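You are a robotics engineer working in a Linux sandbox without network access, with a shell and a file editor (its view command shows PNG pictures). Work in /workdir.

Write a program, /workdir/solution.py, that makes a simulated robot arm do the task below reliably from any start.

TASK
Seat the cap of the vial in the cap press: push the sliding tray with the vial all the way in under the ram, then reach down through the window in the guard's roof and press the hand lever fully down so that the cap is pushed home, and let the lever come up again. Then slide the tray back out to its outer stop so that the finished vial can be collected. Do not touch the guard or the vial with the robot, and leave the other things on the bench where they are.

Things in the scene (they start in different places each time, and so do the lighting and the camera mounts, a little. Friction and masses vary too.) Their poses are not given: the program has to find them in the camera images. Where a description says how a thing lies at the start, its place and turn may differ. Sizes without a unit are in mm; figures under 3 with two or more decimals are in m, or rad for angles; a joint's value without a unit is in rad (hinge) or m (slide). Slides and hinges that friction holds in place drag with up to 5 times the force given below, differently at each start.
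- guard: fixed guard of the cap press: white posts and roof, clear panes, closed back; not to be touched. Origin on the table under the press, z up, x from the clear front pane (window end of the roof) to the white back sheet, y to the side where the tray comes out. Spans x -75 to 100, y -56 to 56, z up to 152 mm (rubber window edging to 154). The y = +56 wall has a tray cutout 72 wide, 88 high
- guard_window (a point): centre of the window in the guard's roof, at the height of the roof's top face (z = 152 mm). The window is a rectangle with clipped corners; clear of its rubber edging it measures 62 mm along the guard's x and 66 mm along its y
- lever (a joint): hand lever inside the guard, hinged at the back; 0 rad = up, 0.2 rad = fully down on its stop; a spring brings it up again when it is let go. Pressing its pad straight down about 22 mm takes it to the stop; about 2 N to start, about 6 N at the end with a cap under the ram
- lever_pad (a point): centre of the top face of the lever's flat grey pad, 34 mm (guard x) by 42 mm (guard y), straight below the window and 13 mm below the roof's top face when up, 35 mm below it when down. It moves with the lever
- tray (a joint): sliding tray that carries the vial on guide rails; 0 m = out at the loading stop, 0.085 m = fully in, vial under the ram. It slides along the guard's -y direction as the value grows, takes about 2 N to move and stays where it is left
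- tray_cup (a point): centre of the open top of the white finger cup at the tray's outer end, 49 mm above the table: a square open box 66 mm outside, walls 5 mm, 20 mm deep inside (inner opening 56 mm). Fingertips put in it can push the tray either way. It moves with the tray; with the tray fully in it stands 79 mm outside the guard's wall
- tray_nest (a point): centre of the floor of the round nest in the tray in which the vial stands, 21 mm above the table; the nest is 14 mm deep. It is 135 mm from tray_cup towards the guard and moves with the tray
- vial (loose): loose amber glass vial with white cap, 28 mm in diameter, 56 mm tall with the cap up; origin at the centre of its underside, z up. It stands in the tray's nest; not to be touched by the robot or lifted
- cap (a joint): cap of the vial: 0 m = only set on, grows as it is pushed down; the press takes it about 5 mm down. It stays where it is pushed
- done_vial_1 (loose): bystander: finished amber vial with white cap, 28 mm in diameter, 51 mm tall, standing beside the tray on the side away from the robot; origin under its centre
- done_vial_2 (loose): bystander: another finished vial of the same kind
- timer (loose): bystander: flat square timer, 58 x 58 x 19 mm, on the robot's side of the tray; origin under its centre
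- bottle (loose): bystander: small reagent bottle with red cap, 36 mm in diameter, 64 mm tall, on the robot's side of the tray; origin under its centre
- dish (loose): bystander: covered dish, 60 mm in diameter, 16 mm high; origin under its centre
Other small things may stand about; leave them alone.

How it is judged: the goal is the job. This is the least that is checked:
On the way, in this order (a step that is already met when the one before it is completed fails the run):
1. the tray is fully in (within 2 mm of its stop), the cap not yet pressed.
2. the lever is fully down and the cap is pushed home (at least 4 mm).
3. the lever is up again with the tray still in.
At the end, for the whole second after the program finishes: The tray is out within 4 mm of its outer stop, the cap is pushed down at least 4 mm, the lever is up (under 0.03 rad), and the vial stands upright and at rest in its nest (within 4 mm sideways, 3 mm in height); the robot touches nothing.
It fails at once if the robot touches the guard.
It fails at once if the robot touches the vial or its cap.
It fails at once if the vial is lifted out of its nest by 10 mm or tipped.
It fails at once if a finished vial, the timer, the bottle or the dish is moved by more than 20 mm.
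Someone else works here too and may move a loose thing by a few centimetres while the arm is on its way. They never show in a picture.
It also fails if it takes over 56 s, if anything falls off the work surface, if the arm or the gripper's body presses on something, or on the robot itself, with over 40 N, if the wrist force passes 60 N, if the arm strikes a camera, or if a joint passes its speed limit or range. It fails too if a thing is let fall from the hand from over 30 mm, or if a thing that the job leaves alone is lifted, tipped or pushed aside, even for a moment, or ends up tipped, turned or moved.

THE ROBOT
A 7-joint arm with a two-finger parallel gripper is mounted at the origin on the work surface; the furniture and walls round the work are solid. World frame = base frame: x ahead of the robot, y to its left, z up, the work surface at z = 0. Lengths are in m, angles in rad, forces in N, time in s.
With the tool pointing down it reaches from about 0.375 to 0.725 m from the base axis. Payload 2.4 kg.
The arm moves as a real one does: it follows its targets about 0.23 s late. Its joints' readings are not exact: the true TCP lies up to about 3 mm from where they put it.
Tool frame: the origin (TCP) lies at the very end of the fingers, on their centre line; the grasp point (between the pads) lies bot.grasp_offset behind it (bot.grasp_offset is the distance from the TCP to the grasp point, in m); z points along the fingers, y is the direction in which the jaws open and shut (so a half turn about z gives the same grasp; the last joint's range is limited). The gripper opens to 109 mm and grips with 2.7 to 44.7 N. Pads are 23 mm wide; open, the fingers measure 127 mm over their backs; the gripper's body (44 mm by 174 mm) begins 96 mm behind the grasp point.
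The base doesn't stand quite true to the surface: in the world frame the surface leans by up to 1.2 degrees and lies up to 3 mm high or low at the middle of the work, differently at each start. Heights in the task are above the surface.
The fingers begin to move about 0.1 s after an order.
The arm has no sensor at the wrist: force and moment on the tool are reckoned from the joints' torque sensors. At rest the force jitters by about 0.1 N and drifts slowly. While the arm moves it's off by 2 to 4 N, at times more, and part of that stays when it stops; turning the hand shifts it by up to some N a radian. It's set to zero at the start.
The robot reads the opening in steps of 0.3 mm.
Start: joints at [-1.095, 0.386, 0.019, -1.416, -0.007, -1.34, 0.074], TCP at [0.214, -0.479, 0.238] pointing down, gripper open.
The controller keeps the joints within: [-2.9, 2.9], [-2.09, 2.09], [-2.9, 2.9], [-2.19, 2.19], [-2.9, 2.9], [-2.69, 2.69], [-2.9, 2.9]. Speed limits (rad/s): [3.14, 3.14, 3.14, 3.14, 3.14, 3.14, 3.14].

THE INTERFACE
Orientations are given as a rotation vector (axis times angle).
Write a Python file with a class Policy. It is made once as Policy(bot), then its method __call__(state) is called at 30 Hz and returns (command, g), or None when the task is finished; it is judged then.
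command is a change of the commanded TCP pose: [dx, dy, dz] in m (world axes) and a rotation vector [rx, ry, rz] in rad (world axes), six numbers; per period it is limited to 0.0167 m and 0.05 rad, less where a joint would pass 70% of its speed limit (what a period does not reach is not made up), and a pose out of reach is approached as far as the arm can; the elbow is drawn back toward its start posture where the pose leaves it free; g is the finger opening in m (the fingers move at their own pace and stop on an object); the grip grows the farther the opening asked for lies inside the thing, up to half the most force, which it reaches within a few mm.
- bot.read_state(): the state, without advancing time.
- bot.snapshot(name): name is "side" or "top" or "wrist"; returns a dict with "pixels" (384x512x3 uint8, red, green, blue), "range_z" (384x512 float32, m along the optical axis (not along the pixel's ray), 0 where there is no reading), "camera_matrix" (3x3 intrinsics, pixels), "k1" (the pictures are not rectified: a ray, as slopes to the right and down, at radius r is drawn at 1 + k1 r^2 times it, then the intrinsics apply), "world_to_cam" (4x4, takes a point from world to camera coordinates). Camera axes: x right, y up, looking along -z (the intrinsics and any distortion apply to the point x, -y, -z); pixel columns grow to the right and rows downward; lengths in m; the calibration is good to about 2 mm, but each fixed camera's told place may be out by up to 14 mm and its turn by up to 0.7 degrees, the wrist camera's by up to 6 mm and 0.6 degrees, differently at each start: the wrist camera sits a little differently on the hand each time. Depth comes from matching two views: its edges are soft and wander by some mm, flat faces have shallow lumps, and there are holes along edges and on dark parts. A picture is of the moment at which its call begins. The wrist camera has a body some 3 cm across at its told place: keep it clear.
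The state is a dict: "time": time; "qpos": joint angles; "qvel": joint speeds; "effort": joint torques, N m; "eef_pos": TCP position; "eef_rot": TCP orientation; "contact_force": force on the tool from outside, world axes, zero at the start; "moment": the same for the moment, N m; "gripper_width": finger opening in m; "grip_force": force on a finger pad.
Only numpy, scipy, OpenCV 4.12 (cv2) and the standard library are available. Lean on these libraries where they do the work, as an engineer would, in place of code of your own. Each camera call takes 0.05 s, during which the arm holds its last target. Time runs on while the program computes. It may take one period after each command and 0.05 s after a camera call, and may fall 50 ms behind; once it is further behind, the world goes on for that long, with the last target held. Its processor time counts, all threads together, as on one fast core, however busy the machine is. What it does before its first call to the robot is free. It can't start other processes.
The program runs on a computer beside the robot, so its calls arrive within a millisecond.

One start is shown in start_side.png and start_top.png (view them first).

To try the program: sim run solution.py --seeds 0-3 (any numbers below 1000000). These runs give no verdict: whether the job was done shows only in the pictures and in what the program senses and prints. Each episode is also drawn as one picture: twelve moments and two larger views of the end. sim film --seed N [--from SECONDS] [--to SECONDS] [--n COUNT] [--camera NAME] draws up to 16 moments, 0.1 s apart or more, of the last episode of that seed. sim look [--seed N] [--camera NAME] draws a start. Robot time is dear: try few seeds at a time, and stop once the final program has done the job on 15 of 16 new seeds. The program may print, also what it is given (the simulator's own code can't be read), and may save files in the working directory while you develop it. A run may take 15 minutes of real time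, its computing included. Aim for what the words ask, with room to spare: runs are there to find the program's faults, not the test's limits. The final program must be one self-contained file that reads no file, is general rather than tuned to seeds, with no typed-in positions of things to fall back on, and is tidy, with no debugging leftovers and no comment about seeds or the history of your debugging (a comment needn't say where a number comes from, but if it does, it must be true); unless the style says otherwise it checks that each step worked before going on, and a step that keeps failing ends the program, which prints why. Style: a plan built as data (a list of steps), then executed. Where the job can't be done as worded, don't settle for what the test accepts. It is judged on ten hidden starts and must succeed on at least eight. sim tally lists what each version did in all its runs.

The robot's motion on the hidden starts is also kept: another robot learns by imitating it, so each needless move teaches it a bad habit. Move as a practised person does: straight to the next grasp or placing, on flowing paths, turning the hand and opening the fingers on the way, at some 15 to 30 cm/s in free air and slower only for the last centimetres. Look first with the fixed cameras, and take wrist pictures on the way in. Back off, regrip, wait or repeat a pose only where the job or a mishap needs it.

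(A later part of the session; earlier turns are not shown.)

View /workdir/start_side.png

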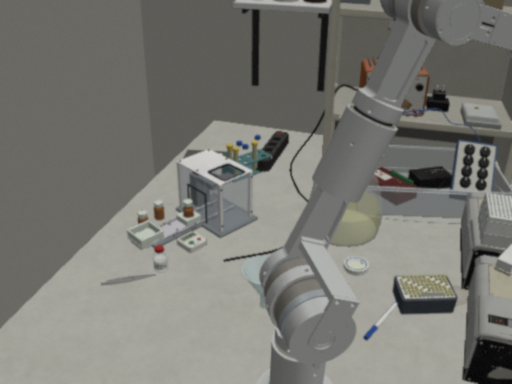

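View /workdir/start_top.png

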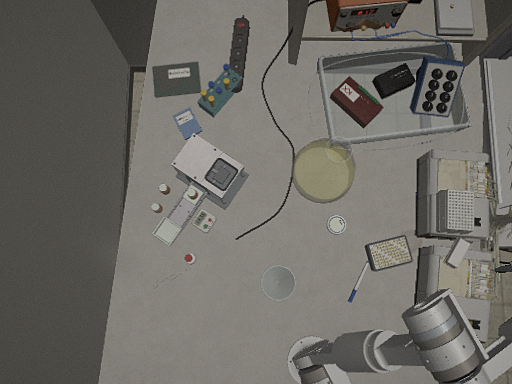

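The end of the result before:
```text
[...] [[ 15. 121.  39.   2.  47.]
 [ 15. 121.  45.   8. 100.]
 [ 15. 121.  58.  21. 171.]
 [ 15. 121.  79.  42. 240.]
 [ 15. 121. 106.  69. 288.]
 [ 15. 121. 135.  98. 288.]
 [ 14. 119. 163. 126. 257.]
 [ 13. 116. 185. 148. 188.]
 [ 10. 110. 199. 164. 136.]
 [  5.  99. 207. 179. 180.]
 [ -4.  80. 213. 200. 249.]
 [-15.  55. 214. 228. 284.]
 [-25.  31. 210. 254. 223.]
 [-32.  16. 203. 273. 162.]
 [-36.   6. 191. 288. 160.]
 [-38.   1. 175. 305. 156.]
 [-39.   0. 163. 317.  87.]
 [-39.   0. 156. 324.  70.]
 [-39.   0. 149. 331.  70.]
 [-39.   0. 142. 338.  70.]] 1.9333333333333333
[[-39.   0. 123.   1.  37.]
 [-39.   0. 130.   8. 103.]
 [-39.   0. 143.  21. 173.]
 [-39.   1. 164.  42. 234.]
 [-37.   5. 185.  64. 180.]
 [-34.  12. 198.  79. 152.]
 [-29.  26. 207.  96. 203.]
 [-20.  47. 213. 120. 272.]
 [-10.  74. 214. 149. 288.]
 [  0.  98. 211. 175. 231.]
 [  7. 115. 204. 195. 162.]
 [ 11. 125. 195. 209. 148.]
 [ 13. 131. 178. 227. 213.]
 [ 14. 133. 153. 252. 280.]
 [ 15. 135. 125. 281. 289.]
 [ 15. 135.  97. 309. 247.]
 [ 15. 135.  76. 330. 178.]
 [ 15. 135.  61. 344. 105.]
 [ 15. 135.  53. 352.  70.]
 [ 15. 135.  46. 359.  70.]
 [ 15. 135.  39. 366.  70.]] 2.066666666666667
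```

```bash
cd /workdir; cat > an.py <<'E'
import sys,pickle,glob,numpy as np
np.set_printoptions(suppress=True,precision=1,linewidth=200)
n=int(sys.argv[1]);verbose=len(sys.argv)>2
for f in sorted(glob.glob('data/run_*'))[-n:]:
    d=pickle.load(open(f,'rb'));L=d['log'];print('=====',f,'err',d['err']*1e3,'T %.1f'%L[-1][1]['time'])
    for e in d['ev']:print('  ',e)
    pl,ax=L[-1][3],L[-1][4];o=pl['window']-ax.apply([-.039,0,.152])
    G=lambda p:ax.inv().apply(p-o)*1e3
    print('   outer',G(pl['outer stop']),'cup',G(pl['cup']),'yaw %.0f'%ax.as_euler('xyz',degrees=True)[2],'win',pl['window']*1e3)
    P=np.array([G(l[1]['eef_pos']) for l in L]);F=np.array([ax.inv().apply(l[1]['contact_force']) for l in L]);N=np.array([l[0] for l in L])
    inw=(abs(P[:,1])<45)&(P[:,2]<158)&(abs(P[:,0]+39)<45)
    if inw.any():print('   in-window max lateral',abs(P[inw,:2]-[-39,0]).max(0))
    box=np.maximum(np.maximum(abs(P[:,:2]-[12.5,0])-[87.5+10,56+11.5],0).max(1),P[:,2]-154);out=(abs(P[:,:2]-[-39,0])>15).any(1)
    print('   tip-guard clearance %.0f'%box[out].min(),'max air force %.1f'%np.linalg.norm(F[np.isin(N,['into the cup'])],axis=1).max())
    for nm,a,sg,ref in(('tray in',1,-1,G(pl['inner stop'])[1]-16.5),('lever down',2,-1,119),('tray out',1,1,G(pl['outer stop'])[1]+16.5)):
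        k=np.flatnonzero(N==nm)
        if not len(k):continue
        kk=np.arange(k[0],min(k[-1]+12,len(L)));ld=-sg*(F[kk,a]-F[k[0],a])
        print('   %s: %.2fs beyond %.1f peak %.1f mid %.1f at'%(nm,len(k)/30,(sg*(P[kk,a]-ref)).max(),ld.max(),np.median(ld[:len(k)])),P[k[-1]])
        if verbose:
            for j in range(k[0]-2,kk[-1]):print('      %.2f'%L[j][1]['time'],P[j],G(L[j][2]),F[j],N[j])
E
sim run dev.py --seeds 0-0; python3 an.py 1 v
```

```text
seed 0: ran (17.25 s)
  peaks (forces smoothed over 0.04 s; joint_speed as a share of its limit): {'wrist_N': 21.82, 'joint_speed': 0.2}
  printed:
    Done: the cap is seated, the lever is up and the tray is out.
    data/run_1799219820_988104.pkl
seed 0 drawn, picture: /workdir/pics/film_15_0.png
1 run
===== data/run_1799219820_988104.pkl err [-3.1  2.9 -1.8] T 15.9
   see_cup 2.70 off [ 1.4  8.1 -5.6] turn 0.15 cap 76.3 34ms
   see_cup 3.35 off [-0.3 -0.3 -1.7] turn -0.08 cap 76.8 53ms
   see_cup 7.27 off [ 0.  -0.9 -0.3] turn 0.32 55ms
   see_window 7.85 off [-0.2  0.2 -0.4] pad 13.2 54ms
   see_window 10.83 off [-0.5 -1.4  0.7] pad 13.2 49ms
   see_cup 15.42 off [-0.5 -0.6 -0.2] turn -0.09 cap 70.6 51ms
   see_cup 15.87 off [ 0.2  0.1 -0.1] turn 0.32 cap 71.5 64ms
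   outer [ 15.2 219.8  49.4] cup [ 14.7 218.8  49. ] yaw 64 win [626.9 166.7 151.2]
   in-window max lateral [4.1 2.7]
   tip-guard clearance 40 max air force 5.9
   tray in: 2.57s beyond 0.0 peak 16.3 mid 7.6 at [ 12.9 118.3  38.9]
      4.00 [ 12.1 221.2  67.1] [ 15.2 219.8  39.7] [-1.3  4.7  0.8] into the cup
      4.03 [ 12.2 221.2  63.4] [ 15.2 219.8  37.4] [-1.   4.3  0.4] into the cup
      4.07 [ 12.2 221.1  59.9] [ 15.2 219.   37.4] [-1.1  4.5  0.3] tray in
      4.10 [ 12.2 221.   56.5] [ 15.2 217.4  37.4] [-1.8  3.8  0.1] tray in
      4.13 [ 12.1 220.8  53.4] [ 15.2 215.1  37.4] [-2.2  2.5  0.3] tray in
      4.17 [ 12.  220.7  50.5] [ 15.2 212.   37.4] [-1.   4.1 -0.1] tray in
      4.20 [ 11.9 220.6  48.1] [ 15.2 208.1  37.4] [-1.2  4.1  0.1] tray in
      4.23 [ 11.7 220.5  46.1] [ 15.2 204.1  37.4] [-1.8  2.6  0.4] tray in
      4.27 [ 11.6 220.5  44.3] [ 15.2 200.1  37.4] [-1.9  2.4 -0. ] tray in
      4.30 [ 11.6 220.6  42.6] [ 15.2 196.1  37.4] [-1.3  3.7 -1.1] tray in
      4.33 [ 11.2 219.3  41.3] [ 15.2 192.1  37.4] [-1.8  5.3 -1.4] tray in
      4.37 [ 11.  216.9  40.5] [ 15.2 188.1  37.4] [-3.1  5.1 -1.8] tray in
      4.40 [ 11.3 214.   40. ] [ 15.2 184.1  37.4] [-2.8  5.2 -1.7] tray in
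      4.43 [ 11.8 210.7  39.6] [ 15.2 180.1  37.4] [-1.1  4.8 -0.9] tray in
      4.47 [ 12.1 207.1  39.4] [ 15.2 176.1  37.4] [-2.   3.9  0.3] tray in
      4.50 [ 12.2 203.4  39.2] [ 15.2 172.1  37.4] [-2.5  4.2  0.1] tray in
      4.53 [ 12.2 202.6  39.1] [ 15.2 168.1  37.4] [-3.5 13.   7.1] tray in
      4.57 [ 12.3 200.8  39. ] [ 15.2 164.1  37.4] [-4.2 13.4  7.1] tray in
      4.60 [ 12.4 197.6  38.9] [ 15.2 160.1  37.4] [-4.4 12.9  6.9] tray in
      4.63 [ 12.4 193.7  38.8] [ 15.2 156.1  37.4] [-4.4 13.5  6.6] tray in
      4.67 [ 12.4 189.8  38.8] [ 15.2 152.1  37.4] [-4.  13.2  5.7] tray in
      4.70 [ 12.4 185.9  38.8] [ 15.2 148.1  37.4] [-3.7 12.6  7.5] tray in
      4.73 [ 12.5 181.9  38.8] [ 15.2 144.1  37.4] [-4.1 12.5  6.9] tray in
      4.77 [ 12.5 178.   38.8] [ 15.2 140.1  37.4] [-4.4 12.2  6.4] tray in
      4.80 [ 12.5 174.   38.8] [ 15.2 136.3  37.4] [-4.2 13.   6.5] tray in
      4.83 [ 12.5 170.1  38.9] [ 15.2 133.   37.4] [-4.  12.1  6.8] tray in
      4.87 [ 12.6 166.1  38.9] [ 15.2 130.2  37.4] [-5.2 12.4  6.6] tray in
      4.90 [ 12.6 162.1  38.9] [ 15.2 127.7  37.4] [-4.  12.6  6.6] tray in
      4.93 [ 12.6 158.2  38.9] [ 15.2 125.6  37.4] [-3.2 12.5  6.2] tray in
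      4.97 [ 12.6 154.4  38.9] [ 15.2 124.   37.4] [-4.6 12.9  6.4] tray in
      5.00 [ 12.6 150.7  38.9] [ 15.2 122.9  37.4] [-4.6 12.7  6.2] tray in
      5.03 [ 12.7 147.3  38.9] [ 15.2 122.2  37.4] [-3.9 11.6  7.6] tray in
      5.07 [ 12.7 144.1  38.9] [ 15.2 121.8  37.4] [-4.  11.3  7.2] tray in
      5.10 [ 12.7 141.2  38.9] [ 15.2 121.4  37.4] [-4.1 12.3  7.1] tray in
      5.13 [ 12.7 138.7  38.9] [ 15.2 121.   37.4] [-4.1 11.8  6.8] tray in
      5.17 [ 12.7 136.6  38.9] [ 15.2 120.6  37.4] [-5.  12.2  7.7] tray in
      5.20 [ 12.7 134.8  38.9] [ 15.2 120.2  37.4] [-4.7 12.4  7.4] tray in
      5.23 [ 12.7 133.3  38.9] [ 15.2 119.8  37.4] [-4.1 11.9  7.6] tray in
      5.27 [ 12.7 132.1  38.9] [ 15.2 119.4  37.4] [-4.3 11.7  7.5] tray in
      5.30 [ 12.8 131.1  38.9] [ 15.2 119.   37.4] [-3.4 11.6  6.6] tray in
      5.33 [ 12.8 130.2  38.9] [ 15.2 118.6  37.4] [-3.4 12.3  5.9] tray in
      5.37 [ 12.8 129.4  38.9] [ 15.2 118.2  37.4] [-3.2 12.4  6.8] tray in
      5.40 [ 12.8 128.5  38.9] [ 15.2 117.8  37.4] [-3.  11.9  6.3] tray in
      5.43 [ 12.8 127.7  38.9] [ 15.2 117.4  37.4] [-3.6 11.6  6.3] tray in
      5.47 [ 12.8 127.   38.9] [ 15.2 117.   37.4] [-2.9 12.1  6.4] tray in
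      5.50 [ 12.8 126.3  38.9] [ 15.2 116.6  37.4] [-2.8 11.6  5.6] tray in
      5.53 [ 12.8 125.7  38.9] [ 15.2 116.2  37.4] [-3.  11.4  5.6] tray in
      5.57 [ 12.8 125.2  38.9] [ 15.2 115.8  37.4] [-2.8 11.6  5.7] tray in
      5.60 [ 12.8 124.7  38.9] [ 15.2 115.4  37.4] [-2.6 12.1  5.9] tray in
      5.63 [ 12.8 124.2  38.9] [ 15.2 115.   37.4] [-2.6 12.2  5.6] tray in
      5.67 [ 12.8 123.8  38.9] [ 15.2 114.6  37.4] [-2.6 11.5  5.8] tray in
      5.70 [ 12.8 123.3  38.9] [ 15.2 114.2  37.4] [-3.1 11.6  5.3] tray in
      5.73 [ 12.8 122.9  38.9] [ 15.2 113.8  37.4] [-2.9 11.2  6.1] tray in
      5.77 [ 12.8 122.5  38.9] [ 15.2 113.4  37.4] [-2.6 11.8  5.8] tray in
      5.80 [ 12.8 122.1  38.9] [ 15.2 113.   37.4] [-2.4 12.   5.5] tray in
      5.83 [ 12.8 121.7  38.9] [ 15.2 112.6  37.4] [-2.1 12.   5.4] tray in
      5.87 [ 12.8 121.3  38.9] [ 15.2 112.2  37.4] [-1.8 11.6  5.8] tray in
      5.90 [ 12.8 120.9  38.9] [ 15.2 111.8  37.4] [-2.5 11.6  5.7] tray in
      5.93 [ 12.8 120.5  38.9] [ 15.2 111.4  37.4] [-2.5 11.4  5.5] tray in
      5.97 [ 12.8 120.1  38.9] [ 15.2 111.   37.4] [-2.7 11.3  5.8] tray in
      6.00 [ 12.8 119.7  38.9] [ 15.2 110.6  37.4] [-2.  11.5  5.6] tray in
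      6.03 [ 12.8 119.3  38.9] [ 15.2 110.2  37.4] [-1.9 11.8  5.5] tray in
      6.07 [ 12.8 118.9  38.9] [ 15.2 109.8  37.4] [-1.8 11.8  5.5] tray in
      6.10 [ 12.8 118.5  38.9] [ 15.2 109.4  37.4] [-1.5 12.1  5. ] tray in
      6.13 [ 12.8 118.4  38.9] [ 15.2 109.   37.4] [-1.9 13.   5.6] tray in
      6.17 [ 12.8 118.4  38.9] [ 15.2 108.6  37.4] [-1.9 13.3  6.3] tray in
      6.20 [ 12.8 118.3  38.9] [ 15.2 108.2  37.4] [-2.2 13.6  6.8] tray in
      6.23 [ 12.8 118.3  38.9] [ 15.2 107.8  37.4] [-2.6 14.1  7.2] tray in
      6.27 [ 12.8 118.3  38.9] [ 15.2 107.4  37.4] [-2.8 14.7  7.5] tray in
      6.30 [ 12.8 118.3  38.9] [ 15.2 107.   37.4] [-2.7 15.3  8.1] tray in
      6.33 [ 12.8 118.3  38.9] [ 15.2 106.6  37.4] [-2.8 15.8  8.5] tray in
      6.37 [ 12.8 118.3  38.9] [ 15.2 106.2  37.4] [-3.  16.2  9.1] tray in
      6.40 [ 12.8 118.3  38.9] [ 15.2 105.8  37.4] [-3.3 16.6  9.7] tray in
      6.43 [ 12.8 118.3  38.9] [ 15.2 105.4  37.4] [-3.5 17.2 10.2] tray in
      6.47 [ 12.8 118.3  38.9] [ 15.2 105.   37.4] [-3.7 17.9 10.7] tray in
      6.50 [ 12.8 118.3  38.9] [ 15.2 104.6  37.4] [-4.  18.4 11.3] tray in
      6.53 [ 12.8 118.3  38.9] [ 15.2 104.2  37.4] [-4.3 18.8 11.7] tray in
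      6.57 [ 12.9 118.3  38.9] [ 15.2 103.8  37.4] [-4.5 19.5 12. ] tray in
      6.60 [ 12.9 118.3  38.9] [ 15.2 119.8  37.4] [-4.6 19.9 12.7] tray in
      6.63 [ 12.9 118.3  38.9] [ 15.2 119.8  39. ] [-4.7 20.6 13.2] onto the lever
      6.67 [ 12.9 118.3  38.9] [ 15.2 119.8  40.6] [-4.5 20.8 14.1] onto the lever
      6.70 [ 12.9 118.3  38.9] [ 15.2 119.8  42.1] [-4.4 18.9 12.2] onto the lever
      6.73 [ 12.9 118.3  38.7] [ 15.2 119.8  45.1] [-4.3 15.7  9.5] onto the lever
      6.77 [ 13.  118.4  38.5] [ 15.2 119.8  48.7] [-3.6 13.4  6.4] onto the lever
      6.80 [ 13.  118.4  38.5] [ 15.2 119.8  53.3] [-2.6 11.   1.5] onto the lever
      6.83 [ 13.  118.4  38.6] [ 15.2 119.8  58.6] [-1.1  7.9 -4. ] onto the lever
      6.87 [ 12.7 118.4  39.2] [ 15.2 119.8  64.6] [-0.3  7.2 -3.7] onto the lever
      6.90 [ 12.3 118.4  40.8] [ 15.2 119.8  71.4] [-0.9  5.8 -1.6] onto the lever
      6.93 [ 11.6 118.4  43.2] [ 15.2 119.8  79. ] [-0.7  4.6 -2. ] onto the lever
   lever down: 1.43s beyond 0.4 peak 19.6 mid 9.4 at [-42.9   1.4 118.7]
      8.60 [-41.5   1.8 166.2] [-39.    0.  144.3] [-2.6  2.9 -0.5] onto the lever
      8.63 [-41.6   1.6 163.2] [-39.  -0. 142.] [-2.7  4.  -0.1] onto the lever
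      8.67 [-41.7   1.5 160.4] [-39.   -0.  140.3] [-2.2  4.5  0.1] lever down
      8.70 [-41.7   1.5 157.7] [-39.   -0.  138.7] [-2.   4.1  0.8] lever down
      8.73 [-41.6   1.5 155.1] [-39.  -0. 137.] [-1.5  3.   0.2] lever down
      8.77 [-41.4   1.7 152.6] [-39.   -0.  135.3] [-1.9  2.9 -0.2] lever down
      8.80 [-41.1   1.9 150.3] [-39.   -0.  133.7] [-1.7  3.1  0.1] lever down
      8.83 [-40.7   2.3 148. ] [-39.  -0. 132.] [-1.8  3.7  0.4] lever down
      8.87 [-40.3   2.7 145.9] [-39.   -0.  130.3] [-0.8  4.5  0.5] lever down
      8.90 [-40.8   2.2 143.9] [-39.   -0.  128.7] [-2.1  3.6  0. ] lever down
      8.93 [-41.3   1.7 142. ] [-39.  -0. 127.] [-2.4  3.9  0.5] lever down
      8.97 [-41.6   1.5 140.1] [-39.   -0.  125.3] [-3.   3.9  3.7] lever down
      9.00 [-41.8   1.5 138.6] [-39.  -0. 124.] [-2.9  4.   3.1] lever down
      9.03 [-42.1   1.5 137. ] [-39.   -0.  123.1] [-3.4  4.   2.7] lever down
      9.07 [-42.3   1.5 135.3] [-39.   -0.  122.7] [-3.9  4.7  3.1] lever down
      9.10 [-42.5   1.5 133.6] [-39.   -0.  122.3] [-3.1  4.9  2.4] lever down
      9.13 [-42.6   1.5 131.9] [-39.   -0.  121.9] [-2.6  5.3  3. ] lever down
      9.17 [-42.7   1.5 130.3] [-39.   -0.  121.5] [-2.1  5.1  3.3] lever down
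      9.20 [-42.8   1.5 129.2] [-39.   -0.  121.1] [-2.8  5.7  9.2] lever down
      9.23 [-42.8   1.5 128.8] [-39.   -0.  120.7] [-3.4  7.  10.3] lever down
      9.27 [-42.8   1.5 128.2] [-39.   -0.  120.3] [-3.3  7.3 10.9] lever down
      9.30 [-42.9   1.5 127.5] [-39.   -0.  119.9] [-3.4  6.8 10.4] lever down
      9.33 [-42.9   1.5 126.9] [-39.   -0.  119.5] [-2.9  6.9 10.4] lever down
      9.37 [-42.9   1.5 126.2] [-39.   -0.  119.1] [-2.5  6.5  9.8] lever down
      9.40 [-42.9   1.4 125.7] [-39.   -0.  118.7] [-3.1  6.9  9.5] lever down
      9.43 [-43.    1.4 125.1] [-39.   -0.  118.3] [-3.5  7.5  9.5] lever down
      9.47 [-43.    1.4 124.6] [-39.   -0.  117.9] [-3.6  6.8  9.4] lever down
      9.50 [-43.    1.4 124.1] [-39.   -0.  117.5] [-3.2  6.6  9. ] lever down
      9.53 [-43.    1.4 123.7] [-39.   -0.  117.1] [-3.5  6.4  9.3] lever down
      9.57 [-43.    1.4 123.2] [-39.   -0.  116.7] [-3.7  7.   9.4] lever down
      9.60 [-43.    1.4 122.8] [-39.   -0.  116.3] [-4.   7.1  9.7] lever down
      9.63 [-43.    1.4 122.4] [-39.   -0.  115.9] [-3.9  7.2  9.6] lever down
      9.67 [-43.    1.4 122. ] [-39.   -0.  115.5] [-4.7  7.1 10.1] lever down
      9.70 [-43.    1.4 121.6] [-39.   -0.  115.1] [-4.7  6.7  9.7] lever down
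      9.73 [-43.    1.4 121.2] [-39.   -0.  114.7] [-4.5  6.6  9.7] lever down
      9.77 [-43.    1.4 120.8] [-39.   -0.  114.3] [-4.8  7.  10. ] lever down
      9.80 [-43.    1.4 120.4] [-39.   -0.  113.9] [-4.6  6.6 10.1] lever down
      9.83 [-43.    1.4 120. ] [-39.   -0.  113.5] [-4.3  6.4 10.4] lever down
      9.87 [-42.9   1.4 119.6] [-39.   -0.  113.1] [-4.3  6.7 10.4] lever down
      9.90 [-42.9   1.4 119.2] [-39.   -0.  112.7] [-4.5  6.8 11. ] lever down
      9.93 [-42.9   1.4 118.9] [-39.   -0.  112.3] [-4.8  7.2 14. ] lever down
      9.97 [-42.9   1.4 118.9] [-39.   -0.  111.9] [-5.3  7.5 14.7] lever down
      10.00 [-42.9   1.4 118.8] [-39.   -0.  111.5] [-5.6  7.9 15.9] lever down
      10.03 [-42.9   1.4 118.8] [-39.   -0.  111.1] [-5.6  8.5 16.8] lever down
      10.07 [-42.9   1.4 118.7] [-39.   -0.  121.7] [-5.7  8.7 18.1] lever down
      10.10 [-42.9   1.4 118.6] [-39.   -0.  122.7] [-5.6  9.1 19.5] back into the cup
      10.13 [-42.9   1.4 118.6] [-39.  -0. 124.] [-5.5  9.1 19.7] back into the cup
      10.17 [-42.9   1.4 118.6] [-39.    0.  126.2] [-5.2  8.7 19.4] back into the cup
      10.20 [-42.9   1.4 118.7] [-39.    0.  129.2] [-4.7  7.7 16.6] back into the cup
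      10.23 [-42.9   1.5 118.9] [-39.   0. 133.] [-3.9  6.  11.9] back into the cup
      10.27 [-43.    1.5 119.2] [-39.    0.  137.6] [-3.2  4.4  6.6] back into the cup
      10.30 [-43.    1.5 119.6] [-39.    0.1 143. ] [-2.2  3.3  3.8] back into the cup
      10.33 [-43.    1.5 120.5] [-38.9   0.2 149.1] [-1.9  3.7  3.4] back into the cup
      10.37 [-43.1   1.5 122.1] [-38.8   0.4 156. ] [-2.1  4.4  2.5] back into the cup
      10.40 [-43.    1.5 124.7] [-38.7   0.9 163.7] [-0.5  4.5  0.9] back into the cup
   tray out: 2.67s beyond -0.3 peak 17.4 mid 8.4 at [  9.2 235.9  38.1]
      12.15 [ 14.1 136.9  65.7] [ 15.2 133.9  39.5] [-1.6  2.6  0. ] back into the cup
      12.18 [ 13.9 136.6  62.1] [ 15.2 133.9  37.2] [-1.7  3.9 -1.1] back into the cup
      12.22 [ 13.6 136.4  58.7] [ 15.2 134.7  37.2] [-1.8  4.1  0.1] tray out
      12.25 [ 13.3 136.1  55.5] [ 15.2 136.2  37.2] [-1.3  4.9  0.8] tray out
      12.28 [ 13.1 135.9  52.5] [ 15.2 138.6  37.2] [-1.9  4.7  0.5] tray out
      12.32 [ 12.8 135.7  49.7] [ 15.2 141.7  37.2] [-0.8  4.3  0.3] tray out
      12.35 [ 12.5 135.7  47.3] [ 15.2 145.6  37.2] [-1.3  4.7  1.3] tray out
      12.38 [ 12.3 135.9  45.3] [ 15.2 149.6  37.2] [-2.6  4.4  1.3] tray out
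      12.42 [ 12.2 136.1  43.8] [ 15.2 153.6  37.2] [-2.4  4.4 -0.1] tray out
      12.45 [ 12.1 136.5  42.6] [ 15.2 157.6  37.2] [-1.2  3.3 -0.3] tray out
      12.48 [ 11.4 137.5  41.5] [ 15.2 161.6  37.2] [-0.9  1.6  1.2] tray out
      12.52 [ 10.3 138.9  40. ] [ 15.2 165.6  37.2] [-1.4  1.1 -0.3] tray out
      12.55 [  9.7 141.7  38.6] [ 15.2 169.6  37.2] [-1.4  1.9  0. ] tray out
      12.58 [  9.7 145.3  37.6] [ 15.2 173.6  37.2] [-0.9  1.7 -0.6] tray out
      12.62 [ 10.  149.   37.2] [ 15.2 177.6  37.2] [-2.1  2.6 -0.7] tray out
      12.65 [ 10.2 151.2  37.1] [ 15.2 181.6  37.2] [-0.8  0.  -2.7] tray out
      12.68 [ 10.2 151.9  37.3] [ 15.2 185.6  37.2] [ 0.2 -3.9 -6.4] tray out
      12.72 [  9.7 152.5  37.8] [ 15.2 189.6  37.2] [ 1.4 -7.9 -7.4] tray out
      12.75 [  9.6 155.3  38.1] [ 15.2 193.6  37.2] [ 2.2 -5.4 -6.2] tray out
      12.78 [  9.6 159.3  38. ] [ 15.2 197.6  37.2] [ 2.1 -6.  -5.7] tray out
      12.82 [  9.6 163.4  38. ] [ 15.2 201.6  37.2] [ 1.  -5.5 -5.6] tray out
      12.85 [  9.6 167.3  38. ] [ 15.2 205.6  37.2] [ 0.2 -5.2 -5. ] tray out
      12.88 [  9.6 171.2  38. ] [ 15.2 209.6  37.2] [ 0.1 -5.  -5.3] tray out
      12.92 [  9.5 175.1  38. ] [ 15.2 213.6  37.2] [-1.2 -5.3 -5.5] tray out
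      12.95 [  9.5 179.   38. ] [ 15.2 217.4  37.2] [-0.9 -6.1 -5.4] tray out
      12.98 [  9.5 182.9  38. ] [ 15.2 220.8  37.2] [-0.2 -5.9 -5.8] tray out
      13.02 [  9.5 186.9  38. ] [ 15.2 223.8  37.2] [-0.4 -6.2 -6.1] tray out
      13.05 [  9.4 190.8  38. ] [ 15.2 226.4  37.2] [ 0.2 -5.9 -5.5] tray out
      13.08 [  9.4 194.8  38. ] [ 15.2 228.5  37.2] [ 0.8 -5.3 -4.3] tray out
      13.12 [  9.4 198.6  38. ] [ 15.2 230.2  37.2] [-0.1 -4.4 -5.3] tray out
      13.15 [  9.4 202.3  38. ] [ 15.2 231.5  37.2] [ 0.  -5.3 -5.9] tray out
      13.18 [  9.4 205.8  38. ] [ 15.2 232.3  37.2] [-0.5 -4.5 -5. ] tray out
      13.22 [  9.4 209.   38. ] [ 15.2 232.7  37.2] [-0.8 -5.3 -6. ] tray out
      13.25 [  9.3 211.9  38. ] [ 15.2 233.1  37.2] [-1.6 -4.1 -6.7] tray out
      13.28 [  9.3 214.5  37.9] [ 15.2 233.5  37.2] [-2.5 -5.  -6.1] tray out
      13.32 [  9.3 216.7  37.9] [ 15.2 233.9  37.2] [-2.  -3.8 -5.1] tray out
      13.35 [  9.3 218.6  37.9] [ 15.2 234.3  37.2] [-1.5 -3.5 -5. ] tray out
      13.38 [  9.3 220.1  37.9] [ 15.2 234.7  37.2] [-1.1 -3.8 -5.5] tray out
      13.42 [  9.3 221.4  37.9] [ 15.2 235.1  37.2] [-0.6 -2.7 -5.2] tray out
      13.45 [  9.3 222.5  37.9] [ 15.2 235.5  37.2] [-0.5 -2.6 -5.3] tray out
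      13.48 [  9.3 223.4  37.9] [ 15.2 235.9  37.2] [-0.7 -2.8 -5.4] tray out
      13.52 [  9.3 224.2  37.9] [ 15.2 236.3  37.2] [-0.3 -2.9 -5.1] tray out
      13.55 [  9.3 224.9  37.9] [ 15.2 236.7  37.2] [-0.  -3.2 -5.6] tray out
      13.58 [  9.3 225.5  37.9] [ 15.2 237.1  37.2] [-0.6 -4.1 -5.4] tray out
      13.62 [  9.3 226.1  37.9] [ 15.2 237.5  37.2] [-0.8 -4.2 -5.6] tray out
      13.65 [  9.3 226.6  37.9] [ 15.2 237.9  37.2] [-1.4 -4.5 -6.1] tray out
      13.68 [  9.3 227.1  37.9] [ 15.2 238.3  37.2] [-1.1 -4.5 -5.7] tray out
      13.72 [  9.3 227.6  37.9] [ 15.2 238.7  37.2] [-0.8 -4.9 -6. ] tray out
      13.75 [  9.3 228.   37.9] [ 15.2 239.1  37.2] [-0.5 -5.4 -6. ] tray out
      13.78 [  9.3 228.5  37.9] [ 15.2 239.5  37.2] [-0.2 -5.2 -5.9] tray out
      13.82 [  9.2 228.9  37.9] [ 15.2 239.9  37.2] [-0.5 -5.1 -5.8] tray out
      13.85 [  9.2 229.3  37.9] [ 15.2 240.3  37.2] [-0.3 -4.8 -5.2] tray out
      13.88 [  9.2 229.7  37.9] [ 15.2 240.7  37.2] [ 0.3 -4.4 -5.2] tray out
      13.92 [  9.2 230.1  37.9] [ 15.2 241.1  37.2] [-0.4 -4.3 -5.4] tray out
      13.95 [  9.2 230.5  37.9] [ 15.2 241.5  37.2] [-0.5 -3.5 -5.3] tray out
      13.98 [  9.2 230.9  37.9] [ 15.2 241.9  37.2] [-0.2 -3.6 -5. ] tray out
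      14.02 [  9.2 231.4  37.9] [ 15.2 242.3  37.2] [ 0.  -4.  -5.6] tray out
      14.05 [  9.2 231.8  37.9] [ 15.2 242.7  37.2] [ 0.2 -3.8 -5.4] tray out
      14.08 [  9.2 232.2  37.9] [ 15.2 243.1  37.2] [-0.  -3.8 -5.3] tray out
      14.12 [  9.2 232.6  37.9] [ 15.2 243.5  37.2] [-0.1 -3.9 -5.3] tray out
      14.15 [  9.2 233.   37.9] [ 15.2 243.9  37.2] [ 0.1 -3.8 -5.5] tray out
      14.18 [  9.2 233.4  37.9] [ 15.2 244.3  37.2] [-0.3 -4.2 -5. ] tray out
      14.22 [  9.2 233.8  37.9] [ 15.2 244.7  37.2] [-0.3 -3.9 -5.3] tray out
      14.25 [  9.2 234.2  37.9] [ 15.2 245.1  37.2] [-0.1 -3.9 -5.1] tray out
      14.28 [  9.2 234.6  37.9] [ 15.2 245.5  37.2] [-0.5 -3.9 -5.3] tray out
      14.32 [  9.2 235.   37.9] [ 15.2 245.9  37.2] [-0.5 -3.9 -5.2] tray out
      14.35 [  9.2 235.4  37.9] [ 15.2 246.3  37.2] [-0.3 -4.2 -5.5] tray out
      14.38 [  9.2 235.8  37.9] [ 15.2 246.7  37.2] [-0.8 -4.2 -5.2] tray out
      14.42 [  9.2 235.9  37.9] [ 15.2 247.1  37.2] [-0.8 -5.5 -5.9] tray out
      14.45 [  9.2 235.9  38. ] [ 15.2 247.5  37.2] [-0.7 -5.9 -6.3] tray out
      14.48 [  9.2 235.9  38. ] [ 15.2 247.9  37.2] [-0.7 -6.6 -6.7] tray out
      14.52 [  9.2 235.9  38. ] [ 15.2 248.3  37.2] [-0.5 -7.  -7. ] tray out
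      14.55 [  9.2 235.9  38. ] [ 15.2 248.7  37.2] [-0.5 -7.4 -7.5] tray out
      14.58 [  9.2 235.9  38. ] [ 15.2 249.1  37.2] [-0.3 -8.  -8. ] tray out
      14.62 [  9.2 235.9  38. ] [ 15.2 249.5  37.2] [-0.3 -8.6 -8.4] tray out
      14.65 [  9.2 235.9  38. ] [ 15.2 249.9  37.2] [-0.1 -9.2 -9. ] tray out
      14.68 [  9.2 235.9  38. ] [ 15.2 250.3  37.2] [ 0.2 -9.5 -9.5] tray out
      14.72 [  9.2 235.9  38.1] [ 15.2 250.7  37.2] [  0.3 -10.   -9.7] tray out
      14.75 [  9.2 235.9  38.1] [ 15.2 251.1  37.2] [  0.4 -10.6 -10.2] tray out
      14.78 [  9.2 235.9  38.1] [ 15.2 251.5  37.2] [  0.7 -11.1 -10.5] tray out
      14.82 [  9.2 235.9  38.1] [ 15.2 251.9  37.2] [  0.7 -11.7 -10.9] tray out
      14.85 [  9.2 235.9  38.1] [ 15.2 235.9  37.2] [  0.8 -12.3 -11.2] tray out
      14.88 [  9.2 235.9  38.1] [ 15.2 235.9  37.9] [  0.9 -13.  -11.6] clear of the tray
      14.92 [  9.2 235.9  38.1] [ 15.2 235.9  39.3] [  0.9 -13.2 -12.1] clear of the tray
      14.95 [  9.2 235.9  38.1] [ 15.2 235.9  41.5] [  1.4 -11.5 -12.2] clear of the tray
      14.98 [  9.1 235.8  38.3] [ 15.2 235.8  44.5] [  1.7  -7.8 -10.8] clear of the tray
      15.02 [  8.7 235.8  38.9] [ 15.2 235.7  48.2] [ 0.5 -4.8 -7.1] clear of the tray
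      15.05 [  8.5 235.8  39.4] [ 15.2 235.5  52.7] [-0.4 -2.9 -5.9] clear of the tray
      15.08 [  8.2 235.8  40. ] [ 15.2 235.2  57.9] [-1.  -0.8 -4.3] clear of the tray
      15.12 [  8.  235.9  40.6] [ 15.2 234.8  63.9] [-1.5  0.  -4.4] clear of the tray
      15.15 [  7.9 235.9  41.7] [ 15.2 234.3  70.6] [-2.4 -0.3 -6.2] clear of the tray
      15.18 [  7.8 235.9  43.6] [ 15.2 233.5  78.1] [-2.2 -0.3 -5.3] clear of the tray
```

View /workdir/pics/film_15_0.png

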